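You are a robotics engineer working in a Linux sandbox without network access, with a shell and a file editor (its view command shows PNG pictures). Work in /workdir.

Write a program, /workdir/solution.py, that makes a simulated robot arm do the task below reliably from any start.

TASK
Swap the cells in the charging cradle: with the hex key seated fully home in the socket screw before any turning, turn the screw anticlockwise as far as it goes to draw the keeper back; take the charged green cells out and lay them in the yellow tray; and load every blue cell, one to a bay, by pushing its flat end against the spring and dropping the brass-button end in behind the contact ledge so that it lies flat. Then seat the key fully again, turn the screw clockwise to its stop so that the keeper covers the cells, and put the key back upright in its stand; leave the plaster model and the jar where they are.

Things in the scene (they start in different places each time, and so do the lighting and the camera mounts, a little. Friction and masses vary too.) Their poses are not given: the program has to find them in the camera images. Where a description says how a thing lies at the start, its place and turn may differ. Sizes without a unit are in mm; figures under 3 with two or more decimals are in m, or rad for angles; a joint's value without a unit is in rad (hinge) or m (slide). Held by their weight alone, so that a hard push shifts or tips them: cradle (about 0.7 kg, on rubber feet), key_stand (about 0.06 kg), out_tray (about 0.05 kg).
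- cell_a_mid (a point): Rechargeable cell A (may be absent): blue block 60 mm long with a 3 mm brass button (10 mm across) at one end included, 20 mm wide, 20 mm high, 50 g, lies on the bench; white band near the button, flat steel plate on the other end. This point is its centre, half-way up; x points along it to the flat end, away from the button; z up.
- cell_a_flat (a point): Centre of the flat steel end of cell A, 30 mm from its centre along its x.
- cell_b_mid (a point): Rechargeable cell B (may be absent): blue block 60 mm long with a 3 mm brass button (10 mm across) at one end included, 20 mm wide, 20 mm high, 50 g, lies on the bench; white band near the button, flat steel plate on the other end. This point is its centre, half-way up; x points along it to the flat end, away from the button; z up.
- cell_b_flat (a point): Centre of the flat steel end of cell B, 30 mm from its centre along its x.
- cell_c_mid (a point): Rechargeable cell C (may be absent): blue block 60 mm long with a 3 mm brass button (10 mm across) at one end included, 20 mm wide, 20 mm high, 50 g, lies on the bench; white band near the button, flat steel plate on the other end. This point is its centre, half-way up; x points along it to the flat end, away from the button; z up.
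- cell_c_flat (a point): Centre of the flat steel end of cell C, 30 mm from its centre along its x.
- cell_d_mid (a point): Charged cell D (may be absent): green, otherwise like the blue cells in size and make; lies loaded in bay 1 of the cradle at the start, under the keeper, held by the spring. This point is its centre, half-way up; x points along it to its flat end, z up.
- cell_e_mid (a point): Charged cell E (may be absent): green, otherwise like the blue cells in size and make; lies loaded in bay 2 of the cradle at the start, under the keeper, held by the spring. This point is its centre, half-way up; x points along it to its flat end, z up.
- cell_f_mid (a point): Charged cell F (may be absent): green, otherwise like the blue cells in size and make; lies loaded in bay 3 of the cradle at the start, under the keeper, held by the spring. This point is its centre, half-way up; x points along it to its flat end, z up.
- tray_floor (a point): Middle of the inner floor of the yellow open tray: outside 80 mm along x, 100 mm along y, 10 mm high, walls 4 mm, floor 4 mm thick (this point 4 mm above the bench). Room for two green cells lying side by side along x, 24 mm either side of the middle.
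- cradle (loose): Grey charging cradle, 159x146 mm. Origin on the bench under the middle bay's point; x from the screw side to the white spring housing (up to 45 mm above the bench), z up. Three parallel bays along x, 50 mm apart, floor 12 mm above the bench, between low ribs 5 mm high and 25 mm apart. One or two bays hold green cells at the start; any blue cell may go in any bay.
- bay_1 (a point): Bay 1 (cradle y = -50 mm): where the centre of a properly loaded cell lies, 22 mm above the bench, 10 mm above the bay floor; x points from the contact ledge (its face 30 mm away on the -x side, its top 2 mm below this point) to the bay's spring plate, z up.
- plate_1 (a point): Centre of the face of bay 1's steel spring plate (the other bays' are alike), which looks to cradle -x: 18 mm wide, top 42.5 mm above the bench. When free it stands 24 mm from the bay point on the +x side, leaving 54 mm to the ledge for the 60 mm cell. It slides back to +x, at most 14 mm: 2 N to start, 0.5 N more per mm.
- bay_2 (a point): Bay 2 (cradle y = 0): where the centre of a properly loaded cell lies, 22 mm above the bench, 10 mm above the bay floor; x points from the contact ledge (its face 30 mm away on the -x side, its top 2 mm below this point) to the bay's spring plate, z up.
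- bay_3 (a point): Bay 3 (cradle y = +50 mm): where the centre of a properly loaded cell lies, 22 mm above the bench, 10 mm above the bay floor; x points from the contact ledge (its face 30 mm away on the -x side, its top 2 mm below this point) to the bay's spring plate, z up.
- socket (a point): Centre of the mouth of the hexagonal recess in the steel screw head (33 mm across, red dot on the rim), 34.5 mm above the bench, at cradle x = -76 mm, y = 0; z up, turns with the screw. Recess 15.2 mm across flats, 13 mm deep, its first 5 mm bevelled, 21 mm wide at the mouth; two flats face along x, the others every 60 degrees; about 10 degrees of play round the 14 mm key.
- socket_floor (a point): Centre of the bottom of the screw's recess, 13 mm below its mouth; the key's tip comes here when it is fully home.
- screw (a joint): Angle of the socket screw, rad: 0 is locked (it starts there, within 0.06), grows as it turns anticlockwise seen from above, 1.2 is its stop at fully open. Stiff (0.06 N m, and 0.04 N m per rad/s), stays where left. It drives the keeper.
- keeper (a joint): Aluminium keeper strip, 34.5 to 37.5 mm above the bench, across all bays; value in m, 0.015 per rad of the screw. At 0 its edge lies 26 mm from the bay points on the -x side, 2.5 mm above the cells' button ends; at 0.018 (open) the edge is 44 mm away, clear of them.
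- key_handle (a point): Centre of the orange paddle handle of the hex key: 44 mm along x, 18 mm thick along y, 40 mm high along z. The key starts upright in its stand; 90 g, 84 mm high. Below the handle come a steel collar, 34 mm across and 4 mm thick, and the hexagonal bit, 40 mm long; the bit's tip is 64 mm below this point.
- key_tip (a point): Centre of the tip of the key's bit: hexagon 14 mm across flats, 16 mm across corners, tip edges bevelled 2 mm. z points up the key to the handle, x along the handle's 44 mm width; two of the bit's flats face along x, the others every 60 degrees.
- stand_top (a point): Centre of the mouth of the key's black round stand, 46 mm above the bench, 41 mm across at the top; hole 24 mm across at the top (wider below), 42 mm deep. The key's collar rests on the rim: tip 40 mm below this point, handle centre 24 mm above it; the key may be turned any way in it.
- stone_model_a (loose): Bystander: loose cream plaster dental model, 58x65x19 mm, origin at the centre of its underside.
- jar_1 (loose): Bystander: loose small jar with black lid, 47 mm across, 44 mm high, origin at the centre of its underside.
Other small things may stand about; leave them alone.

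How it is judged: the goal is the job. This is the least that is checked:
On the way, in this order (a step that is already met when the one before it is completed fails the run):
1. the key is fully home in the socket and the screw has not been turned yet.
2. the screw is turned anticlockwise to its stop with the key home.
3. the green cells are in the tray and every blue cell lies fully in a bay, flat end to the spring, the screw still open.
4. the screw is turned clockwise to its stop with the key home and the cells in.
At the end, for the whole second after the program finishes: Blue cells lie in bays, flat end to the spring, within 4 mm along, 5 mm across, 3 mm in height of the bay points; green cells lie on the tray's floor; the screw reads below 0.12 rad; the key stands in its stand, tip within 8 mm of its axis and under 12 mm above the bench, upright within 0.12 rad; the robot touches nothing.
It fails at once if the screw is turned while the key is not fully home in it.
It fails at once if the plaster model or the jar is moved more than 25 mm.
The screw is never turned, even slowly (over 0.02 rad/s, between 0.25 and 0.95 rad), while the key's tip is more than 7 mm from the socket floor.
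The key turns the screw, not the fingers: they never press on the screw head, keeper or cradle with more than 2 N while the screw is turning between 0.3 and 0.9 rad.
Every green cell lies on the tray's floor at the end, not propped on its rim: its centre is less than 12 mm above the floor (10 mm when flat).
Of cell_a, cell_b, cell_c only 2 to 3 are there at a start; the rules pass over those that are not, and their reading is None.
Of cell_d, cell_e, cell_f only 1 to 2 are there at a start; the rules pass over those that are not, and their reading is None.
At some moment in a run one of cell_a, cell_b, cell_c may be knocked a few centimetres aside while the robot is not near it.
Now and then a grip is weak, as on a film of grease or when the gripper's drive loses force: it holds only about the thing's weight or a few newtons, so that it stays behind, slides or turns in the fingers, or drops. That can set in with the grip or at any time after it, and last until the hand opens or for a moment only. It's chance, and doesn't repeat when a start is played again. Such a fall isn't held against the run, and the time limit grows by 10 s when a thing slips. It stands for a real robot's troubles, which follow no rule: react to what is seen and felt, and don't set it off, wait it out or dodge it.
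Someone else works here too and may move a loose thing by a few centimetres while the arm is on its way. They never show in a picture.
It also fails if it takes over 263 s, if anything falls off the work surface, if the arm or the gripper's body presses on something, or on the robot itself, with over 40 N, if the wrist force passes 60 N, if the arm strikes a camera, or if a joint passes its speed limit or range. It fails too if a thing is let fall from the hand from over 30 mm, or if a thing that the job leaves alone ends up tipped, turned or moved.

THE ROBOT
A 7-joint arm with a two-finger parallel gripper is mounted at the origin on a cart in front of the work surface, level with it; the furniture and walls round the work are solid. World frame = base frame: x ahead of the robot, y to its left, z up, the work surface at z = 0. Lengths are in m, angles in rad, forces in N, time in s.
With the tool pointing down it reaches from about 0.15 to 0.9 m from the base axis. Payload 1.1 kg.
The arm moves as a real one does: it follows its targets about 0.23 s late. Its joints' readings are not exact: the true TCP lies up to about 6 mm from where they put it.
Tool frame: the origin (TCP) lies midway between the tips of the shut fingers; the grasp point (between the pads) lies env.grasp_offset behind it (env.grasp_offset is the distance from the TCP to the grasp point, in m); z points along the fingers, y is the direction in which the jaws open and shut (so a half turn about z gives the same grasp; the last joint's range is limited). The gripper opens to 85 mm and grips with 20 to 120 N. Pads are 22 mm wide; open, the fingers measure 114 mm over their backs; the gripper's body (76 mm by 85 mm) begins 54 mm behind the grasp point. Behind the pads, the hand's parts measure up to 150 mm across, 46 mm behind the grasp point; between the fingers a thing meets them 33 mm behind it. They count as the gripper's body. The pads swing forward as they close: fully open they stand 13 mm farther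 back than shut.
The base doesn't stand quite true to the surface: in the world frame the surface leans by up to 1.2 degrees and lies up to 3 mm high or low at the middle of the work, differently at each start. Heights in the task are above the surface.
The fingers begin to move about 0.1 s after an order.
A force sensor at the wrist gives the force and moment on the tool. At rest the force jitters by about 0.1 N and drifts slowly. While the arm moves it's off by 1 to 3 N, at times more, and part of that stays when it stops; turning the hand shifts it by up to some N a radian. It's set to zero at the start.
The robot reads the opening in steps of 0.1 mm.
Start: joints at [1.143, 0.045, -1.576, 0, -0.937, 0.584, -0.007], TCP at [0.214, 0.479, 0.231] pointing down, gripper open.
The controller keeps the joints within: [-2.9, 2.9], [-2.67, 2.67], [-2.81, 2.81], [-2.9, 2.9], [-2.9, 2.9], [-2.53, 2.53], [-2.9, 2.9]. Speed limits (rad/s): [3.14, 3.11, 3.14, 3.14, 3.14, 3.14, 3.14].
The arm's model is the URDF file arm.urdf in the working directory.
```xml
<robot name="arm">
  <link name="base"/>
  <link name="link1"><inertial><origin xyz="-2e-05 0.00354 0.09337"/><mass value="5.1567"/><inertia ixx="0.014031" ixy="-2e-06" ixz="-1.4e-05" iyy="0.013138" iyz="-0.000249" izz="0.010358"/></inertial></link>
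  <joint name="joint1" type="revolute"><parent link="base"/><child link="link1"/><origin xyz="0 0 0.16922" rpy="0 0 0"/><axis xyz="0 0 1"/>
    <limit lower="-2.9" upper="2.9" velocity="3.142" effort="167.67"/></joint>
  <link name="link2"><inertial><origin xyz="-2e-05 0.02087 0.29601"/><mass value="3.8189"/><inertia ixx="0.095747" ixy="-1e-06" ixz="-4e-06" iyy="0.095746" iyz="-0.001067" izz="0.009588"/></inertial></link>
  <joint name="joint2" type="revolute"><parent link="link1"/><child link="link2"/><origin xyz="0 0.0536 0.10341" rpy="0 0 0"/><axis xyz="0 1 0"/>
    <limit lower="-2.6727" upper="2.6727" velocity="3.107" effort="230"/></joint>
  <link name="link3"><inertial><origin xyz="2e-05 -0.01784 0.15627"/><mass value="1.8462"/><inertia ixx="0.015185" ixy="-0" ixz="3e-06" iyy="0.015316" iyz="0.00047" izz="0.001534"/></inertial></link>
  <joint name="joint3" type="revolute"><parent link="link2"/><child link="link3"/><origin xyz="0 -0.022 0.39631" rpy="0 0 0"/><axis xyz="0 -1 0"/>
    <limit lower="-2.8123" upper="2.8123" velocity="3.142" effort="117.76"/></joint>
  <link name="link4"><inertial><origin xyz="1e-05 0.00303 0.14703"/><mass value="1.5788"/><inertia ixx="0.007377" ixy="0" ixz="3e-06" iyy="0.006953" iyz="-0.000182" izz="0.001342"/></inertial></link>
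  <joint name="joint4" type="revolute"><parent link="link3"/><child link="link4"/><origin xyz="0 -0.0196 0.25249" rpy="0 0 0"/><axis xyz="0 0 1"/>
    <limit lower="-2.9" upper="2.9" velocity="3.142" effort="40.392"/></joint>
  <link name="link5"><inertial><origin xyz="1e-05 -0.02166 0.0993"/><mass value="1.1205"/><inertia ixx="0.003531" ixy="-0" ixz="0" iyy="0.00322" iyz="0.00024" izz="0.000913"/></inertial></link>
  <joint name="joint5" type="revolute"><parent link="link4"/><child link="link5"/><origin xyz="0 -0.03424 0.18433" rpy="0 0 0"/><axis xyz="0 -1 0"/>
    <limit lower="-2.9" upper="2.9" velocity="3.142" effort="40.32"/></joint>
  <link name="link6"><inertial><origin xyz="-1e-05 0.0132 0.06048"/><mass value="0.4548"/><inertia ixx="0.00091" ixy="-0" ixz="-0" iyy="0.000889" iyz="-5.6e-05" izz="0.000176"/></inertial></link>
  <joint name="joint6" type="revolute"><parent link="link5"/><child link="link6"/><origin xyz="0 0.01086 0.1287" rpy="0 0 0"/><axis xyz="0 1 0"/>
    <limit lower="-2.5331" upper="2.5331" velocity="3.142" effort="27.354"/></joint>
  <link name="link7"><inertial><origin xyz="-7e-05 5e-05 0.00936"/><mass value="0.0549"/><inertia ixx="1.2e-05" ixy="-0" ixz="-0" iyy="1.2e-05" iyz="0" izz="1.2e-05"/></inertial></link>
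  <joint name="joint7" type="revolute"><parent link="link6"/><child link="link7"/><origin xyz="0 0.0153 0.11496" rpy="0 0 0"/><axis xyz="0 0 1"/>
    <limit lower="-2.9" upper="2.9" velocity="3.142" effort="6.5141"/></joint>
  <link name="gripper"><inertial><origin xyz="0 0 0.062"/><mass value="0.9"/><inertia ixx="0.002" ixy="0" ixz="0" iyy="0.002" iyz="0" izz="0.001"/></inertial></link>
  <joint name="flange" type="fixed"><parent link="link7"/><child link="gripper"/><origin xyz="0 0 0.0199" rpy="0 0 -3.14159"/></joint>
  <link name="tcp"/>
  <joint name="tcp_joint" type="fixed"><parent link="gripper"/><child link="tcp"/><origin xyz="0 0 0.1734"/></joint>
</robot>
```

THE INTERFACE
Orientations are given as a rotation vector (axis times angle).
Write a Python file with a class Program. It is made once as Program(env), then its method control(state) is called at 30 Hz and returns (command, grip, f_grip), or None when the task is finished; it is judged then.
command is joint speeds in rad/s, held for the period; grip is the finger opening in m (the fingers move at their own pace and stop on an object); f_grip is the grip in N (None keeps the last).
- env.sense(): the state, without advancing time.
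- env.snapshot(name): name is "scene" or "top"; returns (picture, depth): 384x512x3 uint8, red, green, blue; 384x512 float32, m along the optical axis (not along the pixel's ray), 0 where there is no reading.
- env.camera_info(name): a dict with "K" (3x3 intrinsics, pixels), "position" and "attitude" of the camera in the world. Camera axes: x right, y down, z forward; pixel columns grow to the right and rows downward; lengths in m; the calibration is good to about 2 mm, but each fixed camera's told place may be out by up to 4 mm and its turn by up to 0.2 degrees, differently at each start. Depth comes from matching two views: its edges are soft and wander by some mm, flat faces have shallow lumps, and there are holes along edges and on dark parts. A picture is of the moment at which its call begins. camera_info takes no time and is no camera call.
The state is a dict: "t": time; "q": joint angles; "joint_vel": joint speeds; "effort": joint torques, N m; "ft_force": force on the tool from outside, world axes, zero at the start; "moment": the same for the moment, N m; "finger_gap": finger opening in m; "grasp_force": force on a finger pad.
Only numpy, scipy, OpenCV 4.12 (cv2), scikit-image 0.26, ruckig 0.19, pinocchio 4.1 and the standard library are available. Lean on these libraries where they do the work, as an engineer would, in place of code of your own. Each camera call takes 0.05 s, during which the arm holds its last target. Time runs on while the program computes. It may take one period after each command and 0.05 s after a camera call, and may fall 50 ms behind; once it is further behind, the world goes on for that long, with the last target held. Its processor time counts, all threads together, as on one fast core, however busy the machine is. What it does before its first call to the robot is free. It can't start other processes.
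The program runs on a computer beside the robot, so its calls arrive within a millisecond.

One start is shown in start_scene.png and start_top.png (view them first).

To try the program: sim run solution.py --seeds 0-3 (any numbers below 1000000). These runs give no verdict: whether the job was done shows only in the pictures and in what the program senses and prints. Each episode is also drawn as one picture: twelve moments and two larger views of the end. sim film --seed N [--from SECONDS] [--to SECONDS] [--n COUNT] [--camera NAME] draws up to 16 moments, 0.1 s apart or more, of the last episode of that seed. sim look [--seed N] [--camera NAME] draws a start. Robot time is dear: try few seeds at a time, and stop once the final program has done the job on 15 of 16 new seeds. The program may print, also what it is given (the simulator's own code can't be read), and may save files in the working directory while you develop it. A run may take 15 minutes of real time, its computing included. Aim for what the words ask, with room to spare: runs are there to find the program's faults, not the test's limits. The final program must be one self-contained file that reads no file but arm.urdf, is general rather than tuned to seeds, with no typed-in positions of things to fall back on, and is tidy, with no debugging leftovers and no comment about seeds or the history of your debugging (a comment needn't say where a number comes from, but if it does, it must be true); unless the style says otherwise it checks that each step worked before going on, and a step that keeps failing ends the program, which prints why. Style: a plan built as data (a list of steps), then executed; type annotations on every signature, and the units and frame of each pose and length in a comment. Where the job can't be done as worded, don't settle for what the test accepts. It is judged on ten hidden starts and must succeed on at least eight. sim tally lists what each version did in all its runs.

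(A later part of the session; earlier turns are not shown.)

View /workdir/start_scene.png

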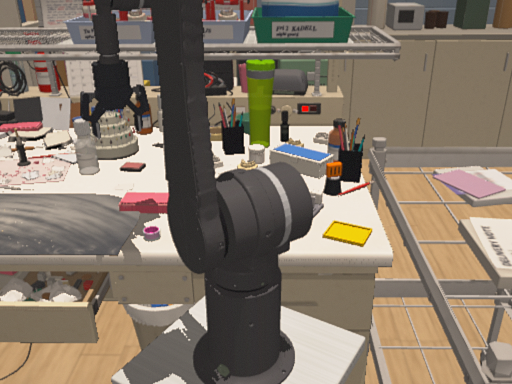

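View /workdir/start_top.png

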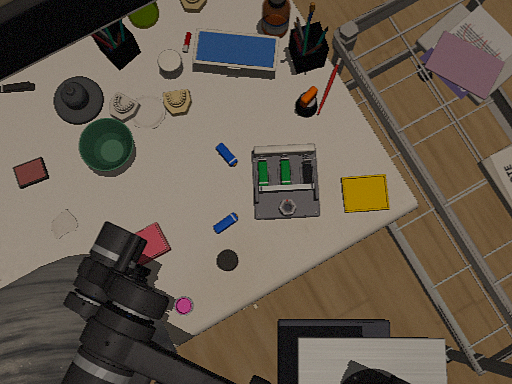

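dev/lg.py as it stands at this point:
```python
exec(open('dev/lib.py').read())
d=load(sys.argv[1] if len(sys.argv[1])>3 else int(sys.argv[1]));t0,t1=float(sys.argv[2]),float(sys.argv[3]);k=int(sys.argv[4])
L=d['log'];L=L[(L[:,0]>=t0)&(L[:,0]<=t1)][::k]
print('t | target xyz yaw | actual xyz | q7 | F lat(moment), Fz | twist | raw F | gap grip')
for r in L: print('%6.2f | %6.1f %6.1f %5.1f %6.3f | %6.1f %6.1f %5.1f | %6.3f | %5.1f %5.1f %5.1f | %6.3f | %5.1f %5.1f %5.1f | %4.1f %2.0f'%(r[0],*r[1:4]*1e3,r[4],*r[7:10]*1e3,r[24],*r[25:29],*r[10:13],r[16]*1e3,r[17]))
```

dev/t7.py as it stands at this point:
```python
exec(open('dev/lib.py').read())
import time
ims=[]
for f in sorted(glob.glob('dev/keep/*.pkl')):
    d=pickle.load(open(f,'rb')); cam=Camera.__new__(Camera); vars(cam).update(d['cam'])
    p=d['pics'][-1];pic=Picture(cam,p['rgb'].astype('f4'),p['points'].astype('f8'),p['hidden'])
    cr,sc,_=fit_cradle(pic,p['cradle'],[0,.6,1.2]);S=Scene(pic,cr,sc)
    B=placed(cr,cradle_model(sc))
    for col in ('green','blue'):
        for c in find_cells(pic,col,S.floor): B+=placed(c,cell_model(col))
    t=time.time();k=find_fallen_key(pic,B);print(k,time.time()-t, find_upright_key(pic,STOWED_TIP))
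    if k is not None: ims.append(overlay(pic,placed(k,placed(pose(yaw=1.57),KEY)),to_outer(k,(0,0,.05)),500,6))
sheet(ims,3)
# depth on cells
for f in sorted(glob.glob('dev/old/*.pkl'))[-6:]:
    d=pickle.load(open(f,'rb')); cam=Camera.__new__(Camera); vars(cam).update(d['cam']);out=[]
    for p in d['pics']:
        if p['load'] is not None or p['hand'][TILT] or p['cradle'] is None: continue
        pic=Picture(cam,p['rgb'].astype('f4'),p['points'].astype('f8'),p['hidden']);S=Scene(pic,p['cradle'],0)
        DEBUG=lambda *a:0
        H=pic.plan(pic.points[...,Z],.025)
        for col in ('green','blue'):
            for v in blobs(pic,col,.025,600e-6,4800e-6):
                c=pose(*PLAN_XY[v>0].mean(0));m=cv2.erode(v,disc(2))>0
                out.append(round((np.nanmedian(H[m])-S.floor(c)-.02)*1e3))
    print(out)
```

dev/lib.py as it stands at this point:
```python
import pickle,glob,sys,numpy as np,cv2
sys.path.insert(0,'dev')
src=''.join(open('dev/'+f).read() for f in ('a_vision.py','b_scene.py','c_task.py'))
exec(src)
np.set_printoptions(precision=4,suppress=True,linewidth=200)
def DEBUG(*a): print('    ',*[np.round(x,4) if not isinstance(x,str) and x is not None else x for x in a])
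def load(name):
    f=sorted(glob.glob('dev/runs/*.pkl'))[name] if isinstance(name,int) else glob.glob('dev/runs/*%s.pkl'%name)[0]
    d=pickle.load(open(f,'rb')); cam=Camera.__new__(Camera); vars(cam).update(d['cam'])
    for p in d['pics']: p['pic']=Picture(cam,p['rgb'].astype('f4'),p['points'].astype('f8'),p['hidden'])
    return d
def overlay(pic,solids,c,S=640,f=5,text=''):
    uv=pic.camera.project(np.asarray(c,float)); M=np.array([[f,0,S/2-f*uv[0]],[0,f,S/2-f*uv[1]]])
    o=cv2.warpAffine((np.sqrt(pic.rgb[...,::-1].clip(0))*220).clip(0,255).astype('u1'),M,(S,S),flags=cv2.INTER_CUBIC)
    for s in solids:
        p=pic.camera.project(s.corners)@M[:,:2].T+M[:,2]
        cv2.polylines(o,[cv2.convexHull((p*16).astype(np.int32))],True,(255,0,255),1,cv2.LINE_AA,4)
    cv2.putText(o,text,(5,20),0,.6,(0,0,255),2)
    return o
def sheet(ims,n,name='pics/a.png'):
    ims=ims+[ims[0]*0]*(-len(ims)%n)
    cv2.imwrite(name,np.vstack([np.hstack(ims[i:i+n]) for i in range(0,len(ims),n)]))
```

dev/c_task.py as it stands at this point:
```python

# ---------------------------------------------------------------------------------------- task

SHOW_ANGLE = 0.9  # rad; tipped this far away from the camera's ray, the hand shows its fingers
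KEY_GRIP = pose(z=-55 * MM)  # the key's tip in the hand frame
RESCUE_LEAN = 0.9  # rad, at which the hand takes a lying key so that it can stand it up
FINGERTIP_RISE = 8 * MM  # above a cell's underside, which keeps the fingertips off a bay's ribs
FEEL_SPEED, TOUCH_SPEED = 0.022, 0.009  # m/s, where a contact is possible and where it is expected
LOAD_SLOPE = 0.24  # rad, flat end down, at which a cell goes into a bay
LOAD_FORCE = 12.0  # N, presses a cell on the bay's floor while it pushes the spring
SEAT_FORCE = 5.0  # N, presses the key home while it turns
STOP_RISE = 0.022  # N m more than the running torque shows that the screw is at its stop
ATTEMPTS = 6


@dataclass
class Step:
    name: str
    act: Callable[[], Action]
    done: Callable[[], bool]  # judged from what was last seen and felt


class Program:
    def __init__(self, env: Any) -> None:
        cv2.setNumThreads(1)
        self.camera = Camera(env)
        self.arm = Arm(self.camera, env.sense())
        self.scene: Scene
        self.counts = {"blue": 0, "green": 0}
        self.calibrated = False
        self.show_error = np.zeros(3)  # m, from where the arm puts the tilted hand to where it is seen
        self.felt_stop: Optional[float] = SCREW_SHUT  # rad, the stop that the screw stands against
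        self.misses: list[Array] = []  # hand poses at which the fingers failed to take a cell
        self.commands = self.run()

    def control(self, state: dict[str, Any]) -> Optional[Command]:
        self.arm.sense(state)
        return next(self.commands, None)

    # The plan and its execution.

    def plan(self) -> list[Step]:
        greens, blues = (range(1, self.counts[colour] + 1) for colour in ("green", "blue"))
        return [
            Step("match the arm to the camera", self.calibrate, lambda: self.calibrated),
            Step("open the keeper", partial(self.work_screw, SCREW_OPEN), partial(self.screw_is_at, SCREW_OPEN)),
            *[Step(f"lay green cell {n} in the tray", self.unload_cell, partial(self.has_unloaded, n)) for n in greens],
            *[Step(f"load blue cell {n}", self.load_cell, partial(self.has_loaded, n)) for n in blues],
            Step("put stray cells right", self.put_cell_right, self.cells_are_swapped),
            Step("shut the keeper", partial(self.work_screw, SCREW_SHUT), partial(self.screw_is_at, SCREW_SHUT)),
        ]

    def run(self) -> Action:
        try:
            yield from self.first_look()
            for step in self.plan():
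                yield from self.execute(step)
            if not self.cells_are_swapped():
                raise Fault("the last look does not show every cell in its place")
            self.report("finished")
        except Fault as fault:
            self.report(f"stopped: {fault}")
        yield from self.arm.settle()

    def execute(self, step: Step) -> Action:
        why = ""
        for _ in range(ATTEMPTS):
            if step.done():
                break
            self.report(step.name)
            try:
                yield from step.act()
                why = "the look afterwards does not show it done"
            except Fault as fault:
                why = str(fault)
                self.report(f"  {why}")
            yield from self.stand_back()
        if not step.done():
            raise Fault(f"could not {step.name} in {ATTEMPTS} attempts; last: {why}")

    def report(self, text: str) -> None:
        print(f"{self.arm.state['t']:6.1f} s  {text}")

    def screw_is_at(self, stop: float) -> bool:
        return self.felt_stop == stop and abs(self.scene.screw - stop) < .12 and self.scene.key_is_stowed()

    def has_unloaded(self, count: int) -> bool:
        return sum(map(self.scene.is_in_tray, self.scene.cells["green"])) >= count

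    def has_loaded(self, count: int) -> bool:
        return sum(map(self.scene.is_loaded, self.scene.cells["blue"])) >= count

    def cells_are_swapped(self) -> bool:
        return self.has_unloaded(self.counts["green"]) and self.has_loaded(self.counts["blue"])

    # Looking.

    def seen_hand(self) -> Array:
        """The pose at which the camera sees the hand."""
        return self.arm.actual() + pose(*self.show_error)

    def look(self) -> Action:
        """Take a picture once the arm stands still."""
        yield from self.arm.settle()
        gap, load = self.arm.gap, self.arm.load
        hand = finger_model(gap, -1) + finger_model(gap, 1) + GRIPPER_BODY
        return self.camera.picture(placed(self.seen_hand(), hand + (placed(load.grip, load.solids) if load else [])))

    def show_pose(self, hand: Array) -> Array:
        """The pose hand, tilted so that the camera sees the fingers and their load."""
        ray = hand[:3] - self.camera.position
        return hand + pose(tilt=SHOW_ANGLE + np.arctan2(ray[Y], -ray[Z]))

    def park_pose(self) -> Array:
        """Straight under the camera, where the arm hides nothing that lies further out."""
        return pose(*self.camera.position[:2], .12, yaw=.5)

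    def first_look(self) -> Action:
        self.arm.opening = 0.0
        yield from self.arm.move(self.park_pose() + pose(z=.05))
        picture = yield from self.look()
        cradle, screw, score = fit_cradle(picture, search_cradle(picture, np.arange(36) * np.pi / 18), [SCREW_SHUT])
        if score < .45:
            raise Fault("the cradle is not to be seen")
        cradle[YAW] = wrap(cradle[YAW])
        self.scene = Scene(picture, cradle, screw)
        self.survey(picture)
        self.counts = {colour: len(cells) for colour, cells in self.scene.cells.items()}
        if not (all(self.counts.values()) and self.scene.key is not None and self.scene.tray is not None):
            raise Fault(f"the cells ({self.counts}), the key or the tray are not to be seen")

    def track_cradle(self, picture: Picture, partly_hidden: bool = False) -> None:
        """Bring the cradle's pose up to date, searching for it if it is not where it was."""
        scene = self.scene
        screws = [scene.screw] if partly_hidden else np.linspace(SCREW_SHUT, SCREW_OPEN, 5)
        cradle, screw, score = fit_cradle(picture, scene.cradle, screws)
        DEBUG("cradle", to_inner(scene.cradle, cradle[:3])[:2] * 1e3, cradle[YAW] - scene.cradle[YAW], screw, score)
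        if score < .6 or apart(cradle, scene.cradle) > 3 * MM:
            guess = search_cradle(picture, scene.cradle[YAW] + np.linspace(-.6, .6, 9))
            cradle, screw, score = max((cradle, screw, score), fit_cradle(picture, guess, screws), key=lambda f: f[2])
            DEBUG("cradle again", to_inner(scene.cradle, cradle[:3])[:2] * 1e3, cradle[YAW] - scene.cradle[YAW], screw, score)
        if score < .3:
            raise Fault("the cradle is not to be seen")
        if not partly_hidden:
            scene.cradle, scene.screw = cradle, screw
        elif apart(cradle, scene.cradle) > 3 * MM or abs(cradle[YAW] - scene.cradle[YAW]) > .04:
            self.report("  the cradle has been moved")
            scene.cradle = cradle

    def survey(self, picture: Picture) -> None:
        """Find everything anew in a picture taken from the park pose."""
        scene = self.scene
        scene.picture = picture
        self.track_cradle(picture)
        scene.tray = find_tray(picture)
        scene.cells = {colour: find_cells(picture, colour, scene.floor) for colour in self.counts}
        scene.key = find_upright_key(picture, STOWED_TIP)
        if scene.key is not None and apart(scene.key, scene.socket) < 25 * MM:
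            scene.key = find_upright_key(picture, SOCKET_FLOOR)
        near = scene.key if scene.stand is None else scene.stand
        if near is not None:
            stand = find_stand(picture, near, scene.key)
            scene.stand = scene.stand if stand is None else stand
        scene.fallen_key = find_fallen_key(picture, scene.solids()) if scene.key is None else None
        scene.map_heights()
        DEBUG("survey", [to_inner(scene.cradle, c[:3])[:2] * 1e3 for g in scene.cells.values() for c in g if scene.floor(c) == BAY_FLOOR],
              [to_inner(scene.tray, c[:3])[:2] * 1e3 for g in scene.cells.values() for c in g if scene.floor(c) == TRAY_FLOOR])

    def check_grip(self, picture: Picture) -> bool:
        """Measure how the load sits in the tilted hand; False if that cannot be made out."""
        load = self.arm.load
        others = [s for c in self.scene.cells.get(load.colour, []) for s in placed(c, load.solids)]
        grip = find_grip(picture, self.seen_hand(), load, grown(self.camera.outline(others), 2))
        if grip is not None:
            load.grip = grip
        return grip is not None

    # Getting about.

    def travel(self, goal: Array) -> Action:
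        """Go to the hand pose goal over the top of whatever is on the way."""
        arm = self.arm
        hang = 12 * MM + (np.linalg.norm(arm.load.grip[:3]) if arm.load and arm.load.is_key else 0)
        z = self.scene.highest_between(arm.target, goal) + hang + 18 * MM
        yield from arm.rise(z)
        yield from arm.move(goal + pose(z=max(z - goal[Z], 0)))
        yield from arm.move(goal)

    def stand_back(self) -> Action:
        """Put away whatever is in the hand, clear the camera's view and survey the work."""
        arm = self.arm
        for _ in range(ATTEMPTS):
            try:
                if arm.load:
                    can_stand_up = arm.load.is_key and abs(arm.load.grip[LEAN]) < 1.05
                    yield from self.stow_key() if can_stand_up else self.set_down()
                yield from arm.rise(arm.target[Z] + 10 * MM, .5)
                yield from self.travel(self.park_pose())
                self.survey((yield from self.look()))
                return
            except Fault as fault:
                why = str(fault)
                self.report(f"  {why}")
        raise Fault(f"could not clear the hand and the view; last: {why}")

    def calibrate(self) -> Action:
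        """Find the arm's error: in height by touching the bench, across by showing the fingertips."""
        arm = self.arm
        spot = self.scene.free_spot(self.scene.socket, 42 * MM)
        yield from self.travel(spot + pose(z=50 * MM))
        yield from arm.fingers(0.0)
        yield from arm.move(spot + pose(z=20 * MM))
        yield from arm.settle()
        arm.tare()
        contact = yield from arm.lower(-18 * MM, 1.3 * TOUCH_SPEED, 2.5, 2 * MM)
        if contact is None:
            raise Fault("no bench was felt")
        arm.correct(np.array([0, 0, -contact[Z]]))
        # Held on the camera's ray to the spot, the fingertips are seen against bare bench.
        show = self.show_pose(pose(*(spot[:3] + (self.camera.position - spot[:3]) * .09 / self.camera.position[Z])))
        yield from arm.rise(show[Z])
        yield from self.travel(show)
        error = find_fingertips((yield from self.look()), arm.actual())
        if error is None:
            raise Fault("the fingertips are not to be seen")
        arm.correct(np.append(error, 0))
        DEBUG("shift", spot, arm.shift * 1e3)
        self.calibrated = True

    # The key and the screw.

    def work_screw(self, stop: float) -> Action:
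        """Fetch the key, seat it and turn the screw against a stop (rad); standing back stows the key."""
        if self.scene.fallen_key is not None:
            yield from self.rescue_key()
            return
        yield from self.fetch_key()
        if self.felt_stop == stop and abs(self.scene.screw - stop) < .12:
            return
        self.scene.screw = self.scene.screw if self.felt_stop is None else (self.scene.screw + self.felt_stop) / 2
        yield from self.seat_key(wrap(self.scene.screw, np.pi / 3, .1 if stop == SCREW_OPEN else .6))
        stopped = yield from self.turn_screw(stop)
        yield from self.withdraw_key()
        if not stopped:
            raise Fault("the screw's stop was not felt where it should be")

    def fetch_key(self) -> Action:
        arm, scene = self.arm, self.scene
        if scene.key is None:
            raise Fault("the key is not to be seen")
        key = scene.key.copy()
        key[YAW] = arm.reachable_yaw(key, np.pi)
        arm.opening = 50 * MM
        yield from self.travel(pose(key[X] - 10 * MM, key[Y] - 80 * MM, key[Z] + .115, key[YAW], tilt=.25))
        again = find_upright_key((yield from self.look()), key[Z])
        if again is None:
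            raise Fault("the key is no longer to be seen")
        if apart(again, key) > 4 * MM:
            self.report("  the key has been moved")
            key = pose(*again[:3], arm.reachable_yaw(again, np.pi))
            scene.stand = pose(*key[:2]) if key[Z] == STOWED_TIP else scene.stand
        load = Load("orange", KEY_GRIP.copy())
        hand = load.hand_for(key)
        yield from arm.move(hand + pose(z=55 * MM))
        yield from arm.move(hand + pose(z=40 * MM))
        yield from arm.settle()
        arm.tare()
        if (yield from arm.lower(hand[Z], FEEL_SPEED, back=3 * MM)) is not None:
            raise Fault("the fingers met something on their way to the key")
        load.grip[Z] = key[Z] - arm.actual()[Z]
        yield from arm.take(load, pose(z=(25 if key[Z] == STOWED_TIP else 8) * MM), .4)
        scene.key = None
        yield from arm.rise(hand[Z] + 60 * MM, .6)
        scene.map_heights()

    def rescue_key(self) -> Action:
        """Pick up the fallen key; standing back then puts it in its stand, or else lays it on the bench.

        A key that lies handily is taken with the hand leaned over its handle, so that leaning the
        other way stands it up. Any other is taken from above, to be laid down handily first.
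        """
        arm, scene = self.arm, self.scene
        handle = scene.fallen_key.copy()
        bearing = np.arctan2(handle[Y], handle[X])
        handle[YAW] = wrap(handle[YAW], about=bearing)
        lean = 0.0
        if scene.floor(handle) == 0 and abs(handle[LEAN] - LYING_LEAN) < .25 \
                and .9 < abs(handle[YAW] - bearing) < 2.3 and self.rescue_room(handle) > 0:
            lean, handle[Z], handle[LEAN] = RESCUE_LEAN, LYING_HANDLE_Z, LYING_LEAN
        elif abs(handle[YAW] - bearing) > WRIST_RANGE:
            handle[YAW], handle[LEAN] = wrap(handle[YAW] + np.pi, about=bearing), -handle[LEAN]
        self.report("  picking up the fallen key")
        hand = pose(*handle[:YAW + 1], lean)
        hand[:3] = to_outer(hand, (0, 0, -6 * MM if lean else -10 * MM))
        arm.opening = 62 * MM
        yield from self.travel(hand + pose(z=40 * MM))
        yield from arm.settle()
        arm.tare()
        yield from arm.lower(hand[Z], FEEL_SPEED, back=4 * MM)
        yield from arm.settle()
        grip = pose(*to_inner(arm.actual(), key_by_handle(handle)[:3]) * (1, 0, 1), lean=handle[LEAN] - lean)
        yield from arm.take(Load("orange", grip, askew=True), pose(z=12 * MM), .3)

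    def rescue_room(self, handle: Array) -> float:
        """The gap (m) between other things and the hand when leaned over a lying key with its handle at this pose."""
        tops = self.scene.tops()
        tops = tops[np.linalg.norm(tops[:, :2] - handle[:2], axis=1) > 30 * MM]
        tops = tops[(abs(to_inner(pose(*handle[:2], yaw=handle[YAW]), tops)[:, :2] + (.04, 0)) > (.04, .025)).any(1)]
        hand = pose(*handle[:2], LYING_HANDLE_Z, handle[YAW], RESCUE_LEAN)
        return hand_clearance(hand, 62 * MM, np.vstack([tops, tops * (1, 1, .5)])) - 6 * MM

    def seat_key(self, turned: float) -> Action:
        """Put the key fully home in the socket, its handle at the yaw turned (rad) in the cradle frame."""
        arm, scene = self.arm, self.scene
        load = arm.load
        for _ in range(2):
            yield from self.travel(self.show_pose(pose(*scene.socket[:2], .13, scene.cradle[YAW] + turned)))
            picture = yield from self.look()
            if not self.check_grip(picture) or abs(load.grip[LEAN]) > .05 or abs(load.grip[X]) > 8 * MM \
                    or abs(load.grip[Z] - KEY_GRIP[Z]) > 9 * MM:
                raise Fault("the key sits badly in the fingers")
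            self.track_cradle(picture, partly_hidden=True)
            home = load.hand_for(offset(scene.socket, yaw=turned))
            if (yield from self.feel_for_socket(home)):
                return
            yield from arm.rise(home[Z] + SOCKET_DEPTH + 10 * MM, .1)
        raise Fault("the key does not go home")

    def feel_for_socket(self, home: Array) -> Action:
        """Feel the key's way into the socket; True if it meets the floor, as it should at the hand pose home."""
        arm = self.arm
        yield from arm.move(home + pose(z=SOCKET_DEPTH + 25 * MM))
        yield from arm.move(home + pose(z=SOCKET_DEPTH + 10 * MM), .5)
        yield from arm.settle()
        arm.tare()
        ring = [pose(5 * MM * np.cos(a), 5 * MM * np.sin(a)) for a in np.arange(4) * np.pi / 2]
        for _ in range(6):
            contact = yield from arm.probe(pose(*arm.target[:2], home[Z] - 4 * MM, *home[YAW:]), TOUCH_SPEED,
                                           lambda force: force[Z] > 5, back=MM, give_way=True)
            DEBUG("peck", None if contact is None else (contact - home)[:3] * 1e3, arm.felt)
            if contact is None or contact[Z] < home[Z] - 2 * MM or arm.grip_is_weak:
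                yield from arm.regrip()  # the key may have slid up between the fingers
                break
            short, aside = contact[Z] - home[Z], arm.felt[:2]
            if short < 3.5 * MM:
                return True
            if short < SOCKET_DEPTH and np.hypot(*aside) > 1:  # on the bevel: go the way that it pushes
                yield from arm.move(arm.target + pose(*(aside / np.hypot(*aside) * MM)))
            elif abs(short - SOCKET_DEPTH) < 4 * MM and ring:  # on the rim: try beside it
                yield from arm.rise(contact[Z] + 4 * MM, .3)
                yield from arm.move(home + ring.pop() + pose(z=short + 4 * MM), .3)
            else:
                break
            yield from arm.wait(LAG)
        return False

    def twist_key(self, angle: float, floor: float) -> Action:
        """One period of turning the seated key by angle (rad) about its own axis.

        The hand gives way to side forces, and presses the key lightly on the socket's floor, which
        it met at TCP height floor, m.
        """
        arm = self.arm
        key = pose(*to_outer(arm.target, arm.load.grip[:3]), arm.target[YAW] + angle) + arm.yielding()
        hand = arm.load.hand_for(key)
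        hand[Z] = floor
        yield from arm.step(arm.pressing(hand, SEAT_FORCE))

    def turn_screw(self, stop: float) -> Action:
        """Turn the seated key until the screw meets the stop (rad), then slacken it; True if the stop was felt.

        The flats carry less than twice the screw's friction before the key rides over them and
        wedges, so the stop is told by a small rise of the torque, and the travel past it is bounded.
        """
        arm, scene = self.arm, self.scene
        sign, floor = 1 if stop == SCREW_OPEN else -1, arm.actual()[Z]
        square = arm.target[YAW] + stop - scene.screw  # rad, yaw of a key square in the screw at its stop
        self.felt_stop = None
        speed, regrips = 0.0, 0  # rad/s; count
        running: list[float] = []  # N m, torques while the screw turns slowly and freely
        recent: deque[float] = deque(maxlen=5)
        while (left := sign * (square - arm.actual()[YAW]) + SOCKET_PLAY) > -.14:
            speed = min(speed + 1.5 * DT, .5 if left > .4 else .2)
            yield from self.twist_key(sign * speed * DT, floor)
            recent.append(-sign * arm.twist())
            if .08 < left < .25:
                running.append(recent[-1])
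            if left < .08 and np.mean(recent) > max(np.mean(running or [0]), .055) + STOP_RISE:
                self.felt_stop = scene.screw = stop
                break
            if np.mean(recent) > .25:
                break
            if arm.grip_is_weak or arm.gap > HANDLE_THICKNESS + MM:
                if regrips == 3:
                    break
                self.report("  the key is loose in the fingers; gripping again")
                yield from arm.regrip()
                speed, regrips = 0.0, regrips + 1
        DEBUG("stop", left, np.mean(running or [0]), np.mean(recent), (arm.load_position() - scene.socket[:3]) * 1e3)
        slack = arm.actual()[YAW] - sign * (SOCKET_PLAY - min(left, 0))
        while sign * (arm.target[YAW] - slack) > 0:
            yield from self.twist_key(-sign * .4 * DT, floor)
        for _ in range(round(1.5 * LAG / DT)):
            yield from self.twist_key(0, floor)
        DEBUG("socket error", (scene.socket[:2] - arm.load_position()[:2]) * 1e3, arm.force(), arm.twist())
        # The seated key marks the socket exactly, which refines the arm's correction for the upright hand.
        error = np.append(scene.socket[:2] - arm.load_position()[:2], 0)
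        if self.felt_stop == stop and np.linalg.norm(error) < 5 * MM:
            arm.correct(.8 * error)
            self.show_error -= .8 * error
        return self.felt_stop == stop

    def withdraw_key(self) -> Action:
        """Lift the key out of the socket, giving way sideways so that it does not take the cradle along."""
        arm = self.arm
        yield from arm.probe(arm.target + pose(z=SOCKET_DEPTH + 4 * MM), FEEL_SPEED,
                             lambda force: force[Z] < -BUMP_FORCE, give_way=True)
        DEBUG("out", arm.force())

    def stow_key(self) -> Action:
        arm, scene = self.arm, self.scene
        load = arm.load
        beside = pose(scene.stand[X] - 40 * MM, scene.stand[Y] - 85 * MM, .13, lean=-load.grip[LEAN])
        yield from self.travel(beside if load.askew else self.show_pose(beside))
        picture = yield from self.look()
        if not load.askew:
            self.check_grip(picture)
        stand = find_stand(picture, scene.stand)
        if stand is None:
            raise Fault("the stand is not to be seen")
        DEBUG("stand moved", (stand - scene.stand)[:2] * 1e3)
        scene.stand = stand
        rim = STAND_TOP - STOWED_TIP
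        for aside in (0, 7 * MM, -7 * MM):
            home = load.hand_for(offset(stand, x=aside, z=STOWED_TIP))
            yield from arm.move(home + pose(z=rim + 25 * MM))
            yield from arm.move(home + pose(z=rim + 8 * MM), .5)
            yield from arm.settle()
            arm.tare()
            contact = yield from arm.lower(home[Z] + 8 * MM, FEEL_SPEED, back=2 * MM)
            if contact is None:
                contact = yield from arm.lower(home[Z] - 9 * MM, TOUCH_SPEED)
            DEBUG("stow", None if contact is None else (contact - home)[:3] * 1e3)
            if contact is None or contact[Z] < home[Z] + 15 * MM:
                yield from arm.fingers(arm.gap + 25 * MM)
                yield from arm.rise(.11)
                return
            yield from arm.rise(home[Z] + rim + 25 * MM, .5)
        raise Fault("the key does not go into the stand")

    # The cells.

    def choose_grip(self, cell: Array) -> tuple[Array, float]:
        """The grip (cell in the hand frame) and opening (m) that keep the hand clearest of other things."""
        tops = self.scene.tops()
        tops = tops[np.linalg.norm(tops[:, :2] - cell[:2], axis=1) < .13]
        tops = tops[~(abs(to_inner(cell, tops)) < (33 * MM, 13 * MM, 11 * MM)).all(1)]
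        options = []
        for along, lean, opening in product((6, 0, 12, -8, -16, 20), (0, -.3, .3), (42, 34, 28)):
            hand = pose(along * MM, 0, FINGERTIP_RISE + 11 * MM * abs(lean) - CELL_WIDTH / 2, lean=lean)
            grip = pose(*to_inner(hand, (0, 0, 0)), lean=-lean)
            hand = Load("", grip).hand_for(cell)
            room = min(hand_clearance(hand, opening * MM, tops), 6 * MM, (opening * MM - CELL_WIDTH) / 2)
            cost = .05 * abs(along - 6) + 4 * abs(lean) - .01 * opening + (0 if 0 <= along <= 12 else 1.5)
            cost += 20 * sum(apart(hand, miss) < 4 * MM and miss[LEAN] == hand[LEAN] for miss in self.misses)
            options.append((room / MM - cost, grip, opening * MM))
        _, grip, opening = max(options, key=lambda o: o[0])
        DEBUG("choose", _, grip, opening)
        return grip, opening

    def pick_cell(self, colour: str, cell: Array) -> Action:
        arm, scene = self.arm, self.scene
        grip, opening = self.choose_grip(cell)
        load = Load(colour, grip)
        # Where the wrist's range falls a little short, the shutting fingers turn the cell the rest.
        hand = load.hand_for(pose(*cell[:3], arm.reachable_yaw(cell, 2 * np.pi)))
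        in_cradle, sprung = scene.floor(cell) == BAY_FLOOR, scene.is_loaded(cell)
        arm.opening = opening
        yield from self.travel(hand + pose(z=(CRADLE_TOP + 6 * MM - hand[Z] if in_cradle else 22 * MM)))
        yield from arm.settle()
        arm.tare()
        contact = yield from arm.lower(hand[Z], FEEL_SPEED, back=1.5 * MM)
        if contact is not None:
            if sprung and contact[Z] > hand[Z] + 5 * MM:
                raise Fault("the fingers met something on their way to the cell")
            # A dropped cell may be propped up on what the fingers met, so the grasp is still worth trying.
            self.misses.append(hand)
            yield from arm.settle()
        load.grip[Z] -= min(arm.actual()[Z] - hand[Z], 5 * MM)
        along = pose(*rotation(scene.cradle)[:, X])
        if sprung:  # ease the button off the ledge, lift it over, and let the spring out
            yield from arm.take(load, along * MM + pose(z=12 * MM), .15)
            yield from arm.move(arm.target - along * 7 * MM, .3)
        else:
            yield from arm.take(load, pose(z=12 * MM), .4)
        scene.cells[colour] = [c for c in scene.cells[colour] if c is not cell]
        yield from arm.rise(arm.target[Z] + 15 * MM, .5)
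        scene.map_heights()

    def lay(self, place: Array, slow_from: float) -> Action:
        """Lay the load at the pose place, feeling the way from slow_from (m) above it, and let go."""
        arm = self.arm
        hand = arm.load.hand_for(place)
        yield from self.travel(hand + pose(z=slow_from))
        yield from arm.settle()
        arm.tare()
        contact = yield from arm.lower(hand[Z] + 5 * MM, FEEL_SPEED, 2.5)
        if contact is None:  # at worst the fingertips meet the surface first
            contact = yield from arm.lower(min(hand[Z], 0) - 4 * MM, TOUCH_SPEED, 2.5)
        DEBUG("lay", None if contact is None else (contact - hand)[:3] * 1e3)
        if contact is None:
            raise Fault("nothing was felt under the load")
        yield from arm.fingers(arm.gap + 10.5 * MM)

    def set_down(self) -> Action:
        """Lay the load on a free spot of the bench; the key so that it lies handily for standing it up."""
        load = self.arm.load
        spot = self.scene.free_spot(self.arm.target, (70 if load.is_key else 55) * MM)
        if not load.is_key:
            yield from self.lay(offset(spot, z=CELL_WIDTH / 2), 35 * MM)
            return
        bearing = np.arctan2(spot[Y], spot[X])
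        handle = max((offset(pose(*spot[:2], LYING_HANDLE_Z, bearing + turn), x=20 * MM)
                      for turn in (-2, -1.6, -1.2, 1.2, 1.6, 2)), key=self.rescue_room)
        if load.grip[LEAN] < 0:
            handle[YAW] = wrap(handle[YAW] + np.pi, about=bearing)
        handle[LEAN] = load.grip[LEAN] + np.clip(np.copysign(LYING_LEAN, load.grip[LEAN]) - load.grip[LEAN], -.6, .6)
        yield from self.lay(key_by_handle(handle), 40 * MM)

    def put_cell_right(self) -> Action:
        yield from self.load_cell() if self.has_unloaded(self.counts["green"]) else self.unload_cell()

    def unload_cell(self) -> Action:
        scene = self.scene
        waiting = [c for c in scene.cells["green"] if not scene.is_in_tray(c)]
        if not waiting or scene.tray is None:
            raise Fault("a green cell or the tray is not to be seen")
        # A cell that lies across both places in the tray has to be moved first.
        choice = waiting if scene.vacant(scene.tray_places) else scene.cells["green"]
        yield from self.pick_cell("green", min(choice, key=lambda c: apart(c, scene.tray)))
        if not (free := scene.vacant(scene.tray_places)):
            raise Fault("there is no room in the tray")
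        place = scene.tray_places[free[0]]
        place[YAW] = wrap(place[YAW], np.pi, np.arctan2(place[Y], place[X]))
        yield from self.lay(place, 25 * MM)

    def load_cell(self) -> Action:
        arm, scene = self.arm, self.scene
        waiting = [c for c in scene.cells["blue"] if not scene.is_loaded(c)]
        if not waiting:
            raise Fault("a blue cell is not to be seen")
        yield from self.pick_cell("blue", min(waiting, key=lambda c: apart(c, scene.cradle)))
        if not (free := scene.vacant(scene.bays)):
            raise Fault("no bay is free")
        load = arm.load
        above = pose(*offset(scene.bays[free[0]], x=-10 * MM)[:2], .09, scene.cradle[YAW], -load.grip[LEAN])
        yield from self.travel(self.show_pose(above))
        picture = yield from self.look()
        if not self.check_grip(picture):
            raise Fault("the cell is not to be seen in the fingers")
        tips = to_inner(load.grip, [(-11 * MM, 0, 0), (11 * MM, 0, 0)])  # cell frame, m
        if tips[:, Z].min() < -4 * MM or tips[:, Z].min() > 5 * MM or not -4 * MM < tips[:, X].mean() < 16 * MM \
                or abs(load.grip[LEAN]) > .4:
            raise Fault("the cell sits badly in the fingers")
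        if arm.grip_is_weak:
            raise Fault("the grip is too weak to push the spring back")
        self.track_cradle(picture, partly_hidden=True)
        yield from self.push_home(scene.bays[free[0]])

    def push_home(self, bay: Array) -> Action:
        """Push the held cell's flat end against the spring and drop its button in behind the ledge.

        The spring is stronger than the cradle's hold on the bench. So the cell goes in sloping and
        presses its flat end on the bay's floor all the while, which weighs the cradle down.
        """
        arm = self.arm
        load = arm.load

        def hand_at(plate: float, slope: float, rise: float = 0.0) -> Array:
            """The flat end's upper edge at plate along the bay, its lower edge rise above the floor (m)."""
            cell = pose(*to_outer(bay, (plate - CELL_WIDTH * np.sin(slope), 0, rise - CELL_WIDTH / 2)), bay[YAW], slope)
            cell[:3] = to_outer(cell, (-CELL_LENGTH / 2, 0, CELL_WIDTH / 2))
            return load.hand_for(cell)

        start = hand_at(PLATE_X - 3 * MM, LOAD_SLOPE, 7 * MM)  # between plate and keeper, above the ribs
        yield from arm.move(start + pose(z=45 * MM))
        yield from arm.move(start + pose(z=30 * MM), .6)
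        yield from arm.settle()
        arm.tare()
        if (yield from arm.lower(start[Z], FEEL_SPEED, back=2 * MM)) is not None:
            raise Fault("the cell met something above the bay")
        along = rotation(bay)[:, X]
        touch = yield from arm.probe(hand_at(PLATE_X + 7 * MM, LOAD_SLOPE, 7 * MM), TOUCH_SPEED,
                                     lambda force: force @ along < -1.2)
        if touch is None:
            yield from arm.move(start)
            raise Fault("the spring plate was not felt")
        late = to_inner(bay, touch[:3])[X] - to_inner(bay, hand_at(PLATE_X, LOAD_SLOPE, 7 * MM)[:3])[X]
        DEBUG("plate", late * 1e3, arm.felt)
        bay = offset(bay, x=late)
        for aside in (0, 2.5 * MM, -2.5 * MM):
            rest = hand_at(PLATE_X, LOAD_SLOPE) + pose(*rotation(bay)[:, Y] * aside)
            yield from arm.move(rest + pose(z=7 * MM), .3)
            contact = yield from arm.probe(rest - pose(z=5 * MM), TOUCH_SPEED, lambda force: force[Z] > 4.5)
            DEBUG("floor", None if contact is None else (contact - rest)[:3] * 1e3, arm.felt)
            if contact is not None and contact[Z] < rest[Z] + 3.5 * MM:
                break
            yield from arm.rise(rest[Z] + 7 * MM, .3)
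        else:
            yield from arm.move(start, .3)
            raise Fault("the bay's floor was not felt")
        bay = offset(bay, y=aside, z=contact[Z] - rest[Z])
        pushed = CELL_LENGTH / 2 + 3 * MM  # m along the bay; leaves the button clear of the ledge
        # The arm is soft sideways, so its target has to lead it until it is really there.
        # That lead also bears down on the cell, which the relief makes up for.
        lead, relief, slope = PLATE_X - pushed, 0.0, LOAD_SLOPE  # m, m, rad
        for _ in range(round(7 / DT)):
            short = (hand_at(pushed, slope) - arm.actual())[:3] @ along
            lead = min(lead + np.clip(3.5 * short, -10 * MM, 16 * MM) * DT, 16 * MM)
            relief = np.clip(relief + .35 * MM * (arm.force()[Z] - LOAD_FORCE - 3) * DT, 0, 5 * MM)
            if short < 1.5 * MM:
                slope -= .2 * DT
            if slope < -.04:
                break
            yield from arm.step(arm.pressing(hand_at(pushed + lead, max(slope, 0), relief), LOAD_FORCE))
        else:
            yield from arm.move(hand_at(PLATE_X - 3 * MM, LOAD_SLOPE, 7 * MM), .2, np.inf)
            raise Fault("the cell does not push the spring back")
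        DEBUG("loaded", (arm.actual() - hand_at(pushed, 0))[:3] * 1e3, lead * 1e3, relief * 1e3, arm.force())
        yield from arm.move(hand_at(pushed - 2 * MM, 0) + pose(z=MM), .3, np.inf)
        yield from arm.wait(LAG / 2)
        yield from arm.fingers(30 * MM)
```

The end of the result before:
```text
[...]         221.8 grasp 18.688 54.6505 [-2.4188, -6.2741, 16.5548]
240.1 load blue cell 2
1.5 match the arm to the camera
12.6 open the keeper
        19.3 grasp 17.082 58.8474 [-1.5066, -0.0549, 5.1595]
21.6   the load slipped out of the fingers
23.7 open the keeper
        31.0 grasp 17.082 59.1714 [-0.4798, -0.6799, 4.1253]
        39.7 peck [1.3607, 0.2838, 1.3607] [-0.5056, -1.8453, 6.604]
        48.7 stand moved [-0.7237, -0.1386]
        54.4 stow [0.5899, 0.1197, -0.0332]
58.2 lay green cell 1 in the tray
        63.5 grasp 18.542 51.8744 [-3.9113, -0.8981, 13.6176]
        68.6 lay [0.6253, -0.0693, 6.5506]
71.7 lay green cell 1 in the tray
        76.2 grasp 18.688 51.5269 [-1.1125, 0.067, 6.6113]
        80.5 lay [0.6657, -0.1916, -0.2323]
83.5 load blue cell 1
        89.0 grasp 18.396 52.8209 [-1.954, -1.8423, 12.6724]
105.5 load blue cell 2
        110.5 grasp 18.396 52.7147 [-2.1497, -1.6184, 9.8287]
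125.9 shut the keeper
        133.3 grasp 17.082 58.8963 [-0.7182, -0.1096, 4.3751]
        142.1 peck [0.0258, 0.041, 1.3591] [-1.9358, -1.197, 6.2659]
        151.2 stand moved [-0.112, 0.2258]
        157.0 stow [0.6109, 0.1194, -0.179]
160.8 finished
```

```bash
cd /workdir && sed -n '/^146.1 load/,$p' dev/runs/*5847.txt | grep -vE "green|key|stand" | cut -c1-170; sim film --seed 7 --from 180 --to 194 --n 8 --camera top
```

```text
146.1 load blue cell 1
        146.1 choose 6.42 [-0.006, 0.0, 0.002, 0.0, 0.0, 0.0] 0.042
        151.2 grasp 18.396 52.7035 [-2.3562, -1.7779, 15.6439]
        155.3 grip blue [1.3377, -3.0758, -0.0296] 0.7353
        155.3 cradle [0.1207, -0.0161] -0.0 1.2512 0.7857
        160.1 plate -0.3283 [-1.6495, -0.4334, -0.8716]
        161.3 floor [0.5778, 0.0125, -0.153] [-3.8884, -0.4979, 5.65]
        164.0 loaded [1.4297, -0.6807, 1.1637] 8.4839 1.8598 [-17.6555, 4.1298, 15.8371]
        167.6 cradle [3.4298, -0.5139] 0.0155 1.2412 0.8119
        167.6 cradle again [3.359, -0.5088] 0.0157 1.2327 0.8122
        167.6 blue [0.4998, 0.4486, 0.01, 3.1109, 0.0, 0.0] 0.9655 0.9673 0.8739
        167.6 blue [0.5278, 0.1879, 0.022, -0.0712, 0.0, 0.0] 0.8744 0.958 0.8122
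        167.6 survey [[1.1634, -47.8613]] [[-0.1729, -19.8466], [-0.3244, 25.837]]
167.6 load blue cell 2
        167.6 choose 6.42 [-0.006, 0.0, 0.002, 0.0, 0.0, 0.0] 0.042
        173.2 grasp 18.25 52.1102 [-2.4102, -1.4363, 12.6105]
        177.3 grip blue [1.6327, -5.0645, 0.0023] 0.7558
        177.3 cradle [0.8459, 0.1293] 0.0028 1.2946 0.7965
        182.3 plate 0.3205 [-1.3408, -0.0023, -1.0355]
        183.9 floor None [-1.3408, -0.0023, -1.0355]
        186.1 floor [1.4916, 0.6838, -0.7129] [-3.4773, 0.604, 5.7551]
        189.0 loaded [0.3986, 1.6951, 1.9454] 9.8854 2.1676 [-23.1797, 5.0177, 21.7376]
        193.0 cradle [0.1124, 0.0054] -0.0003 1.2604 0.821
        193.0 blue [0.5275, 0.1879, 0.022, -0.0713, 0.0, 0.0] 0.8725 0.9562 0.8233
        193.0 blue [0.5289, 0.2423, 0.022, -0.0653, 0.0, 0.0] 0.8768 0.9574 0.9058
        193.0 survey [[0.6951, -47.9071], [-1.4018, 6.5314]] [[-0.2534, -19.7388], [-0.5036, 25.9395]]
193.0 load blue cell 2
        193.0 choose 6.42 [-0.006, 0.0, 0.002, 0.0, 0.0, 0.0] 0.042
        198.4 grasp 18.688 54.9839 [-1.5988, -8.979, 16.4408]
        201.6 grip blue [-2.2569, 1.8693, -0.0199] 0.7836
        201.6 cradle [-0.2311, 0.1065] 0.0059 1.2917 0.7965
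        206.3 plate -1.1326 [-2.1282, -0.4623, 0.137]
        208.0 floor None [-2.1282, -0.4623, 0.137]
        210.3 floor [1.2435, 0.297, -2.0038] [-3.5903, 0.6483, 5.3364]
        213.1 loaded [-0.358, 1.259, 1.5659] 10.2287 2.0251 [-24.4031, 6.2065, 21.0903]
        217.1 cradle [-1.3726, -0.0159] 0.0029 1.2123 0.8146
        217.1 blue [0.5263, 0.1879, 0.022, -0.0701, 0.0, 0.0] 0.8628 0.9543 1.0751
        217.1 blue [0.528, 0.2419, 0.022, -0.0783, 0.0, 0.0] 0.8811 0.951 0.799
        217.1 survey [[0.8046, -47.9698], [-0.8041, 6.1126]] [[-0.2621, -19.9132], [-0.2481, 25.8674]]
217.1 load blue cell 2
        217.1 choose 6.42 [-0.006, 0.0, 0.002, 0.0, 0.0, 0.0] 0.042
        221.8 grasp 18.688 54.6505 [-2.4188, -6.2741, 16.5548]
        225.1 grip blue [-2.5194, 1.9345, -0.0185] 0.7856
        225.1 cradle [-0.2832, -0.2047] 0.0029 1.2834 0.7904
        229.8 plate -0.8616 [-1.9821, -0.0792, 0.1127]
        231.5 floor None [-1.9821, -0.0792, 0.1127]
        233.8 floor [1.1343, 0.42, -2.0378] [-3.3423, 0.5024, 5.5791]
        236.5 loaded [-0.4165, 1.567, 1.565] 10.792 1.9645 [-24.0547, 4.7482, 19.9412]
        240.1 cradle [-1.4185, -0.3005] 0.0007 1.2187 0.8157
        240.1 blue [0.5254, 0.1876, 0.022, -0.0638, 0.0, 0.0] 0.8775 0.9553 0.813
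        240.1 blue [0.5269, 0.2425, 0.022, -0.0782, 0.0, 0.0] 0.89 0.9593 1.0466
        240.1 survey [[1.2269, -47.9764], [-0.5801, 6.8742]] [[-0.2586, -19.9285], [-0.3038, 25.8461]]
240.1 load blue cell 2
picture: /workdir/pics/part_1_7.png
```

View /workdir/pics/part_1_7.png

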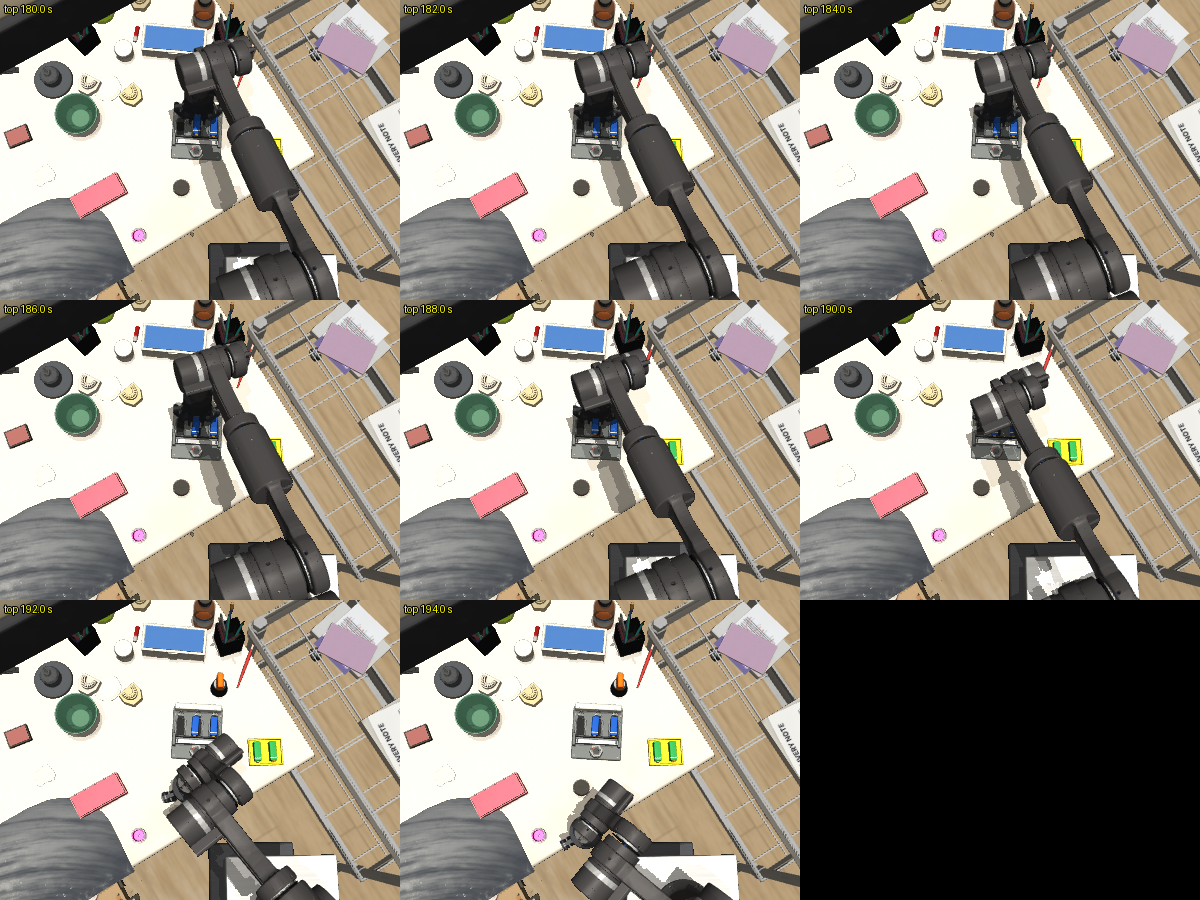

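```bash
cd /workdir && cat > dev/t8.py <<'E'
exec(open('dev/lib.py').read())
import re,os
for f in sorted(glob.glob('dev/old/*.pkl')+glob.glob('dev/runs/*.pkl'))[-16:]:
    try: d=pickle.load(open(f,'rb'))
    except Exception: continue
    T=open(f[:-3]+'txt').read();L=d['log']
    stops=[float(x) for x in re.findall(r'([\d.]+) stop ',T)];pecks=[float(x) for x in re.findall(r'([\d.]+) peck ',T)]
    errs=re.findall(r'socket error (\[.*?\])',T)
    if len(stops)<2: continue
    print(f[-8:],re.findall(r'survey (.*)',T)[-1])
    for ts,e in zip(stops,errs):
        t0=max(p for p in pecks if p<ts)+.9
        cr=[p['cradle'] for p in d['pics'] if p['t']<t0][-1];so=offset(cr,x=SOCKET_X)[:2]
        S=L[(L[:,0]>t0)&(L[:,0]<ts)];yaw=S[:,4];E=(so-S[:,7:9])*1e3
        n=np.c_[-np.sin(yaw),np.cos(yaw)]
        c=np.linalg.lstsq(n,(n*E).sum(1),rcond=None)[0]
        A=np.vstack([np.c_[np.ones(len(yaw)),0*yaw,np.cos(yaw)],np.c_[0*yaw,np.ones(len(yaw)),np.sin(yaw)]])
        c3=np.linalg.lstsq(A,np.r_[E[:,0],E[:,1]],rcond=None)[0]
        print('   used',e,'yonly',c.round(1),'full',c3.round(1),'yaw',yaw[[0,-1]].round(2),'E',E[[0,len(E)//3,2*len(E)//3,-1]].round(1).tolist())
E
python dev/t8.py; grep -h "socket error" dev/runs/*5847.txt
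```

```text
4319.pkl [[2.213, -48.9387], [1.9934, 0.4116], [2.2204, 49.8493]] [[0.4641, -21.0463]]
   used [-2.1593, 0.5572] yonly [-1.9  0.2] full [-1.9  0.2  0.5] yaw [0.2  1.35] E [[-1.4, 0.3], [-1.5, 0.5], [-1.7, 0.6], [-1.8, 0.7]]
   used [-0.4995, -0.5069] yonly [-0.1 -0.5] full [-0.1 -0.5 -0.1] yaw [-0.45 -1.61] E [[-0.2, -0.4], [-0.1, -0.3], [-0.1, -0.3], [-0.0, -0.3]]
4467.pkl [[1.3764, -0.4542], [1.6556, -50.2252]] [[-1.2875, -22.0652]]
   used [-0.6901, -0.3184] yonly [-0.6 -0.2] full [-0.6 -0.2 -0.1] yaw [0.57 1.7 ] E [[-0.6, -0.2], [-0.6, -0.2], [-0.6, -0.2], [-0.6, -0.2]]
   used [-0.6043, 1.203] yonly [ 0.2 -0. ] full [ 0.2  0.  -1.3] yaw [ 0.06 -1.19] E [[-0.8, -0.2], [-0.9, 0.6], [-0.6, 1.2], [-0.4, 1.4]]
4376.pkl [[2.4103, -49.812], [2.468, -0.9173], [2.4523, 48.7797]] [[-1.2561, -21.2723]]
   used [-2.4347, 1.6536] yonly [-2.2  1. ] full [-2.3  1.   0.7] yaw [0.24 1.4 ] E [[-1.7, 1.1], [-1.8, 1.5], [-1.9, 1.7], [-2.1, 1.9]]
   used [-0.7098, -0.8618] yonly [-0.3 -0.4] full [-0.3 -0.4  0.2] yaw [-0.5  -1.57] E [[-0.2, -0.5], [-0.2, -0.5], [-0.3, -0.6], [-0.3, -0.7]]
4383.pkl [[1.5954, -48.0839], [1.4594, 1.9764], [1.3439, 51.5574]] [[-1.4372, -21.693]]
   used [-0.6503, -0.9881] yonly [-0. -0.] full [-0.  -0.  -0.7] yaw [0.36 1.39] E [[-0.5, -0.2], [-0.5, -0.5], [-0.3, -0.7], [-0.1, -0.8]]
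   used [-0.2246, 0.8584] yonly [ 0.5 -0.3] full [ 0.5 -0.2 -1.2] yaw [-0.32 -1.56] E [[-0.7, -0.0], [-0.2, 0.6], [0.2, 1.0], [0.5, 1.2]]
4443.pkl [[2.1977, -51.2506], [2.1407, -2.0356], [2.1068, 47.4791]] [[-0.9646, -22.8582]]
   used [-2.0796, 3.4617] yonly [-2.5  1.1] full [-2.5  1.1  2.3] yaw [0.34 1.48] E [[-0.5, 1.9], [-1.1, 2.8], [-1.9, 3.3], [-2.3, 3.4]]
   used [-0.0974, -3.184] yonly [-0.4 -1.4] full [-0.4 -1.5  1.5] yaw [-0.4  -1.51] E [[0.8, -2.0], [0.5, -2.7], [0.0, -3.1], [-0.3, -3.2]]
4448.pkl [[2.1152, 0.0467], [1.9246, -49.9205]] [[-0.4486, 23.9507], [-0.7645, -21.9469]]
   used [-1.2051, -0.0671] yonly [-0.9 -0.3] full [-0.9 -0.3  0.4] yaw [0.44 1.56] E [[-0.7, -0.2], [-0.6, 0.1], [-0.8, 0.1], [-0.9, 0.2]]
   used [-0.2894, -0.337] yonly [ 0.2 -0.3] full [ 0.2 -0.3 -0.2] yaw [-0.18 -1.35] E [[0.1, -0.3], [0.1, -0.2], [0.1, -0.1], [0.2, -0.1]]
5882.pkl [[1.535, -48.638], [1.7845, 0.9246]] [[-2.7867, -22.4218]]
   used [-1.6896, -0.3451] yonly [-1.   0.4] full [-1.1  0.4 -0.6] yaw [0.23 1.36] E [[-1.7, 0.1], [-1.5, -0.0], [-1.3, -0.1], [-1.1, -0.1]]
   used [0.1971, 0.5736] yonly [0.8 0.1] full [ 0.8  0.2 -0.5] yaw [-0.43 -1.62] E [[0.3, 0.3], [0.5, 0.6], [0.7, 0.7], [0.8, 0.7]]
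        106.7 socket error [-1.5742, -1.6096] [-0.6419, -0.2666, 3.6837] 0.0227
```

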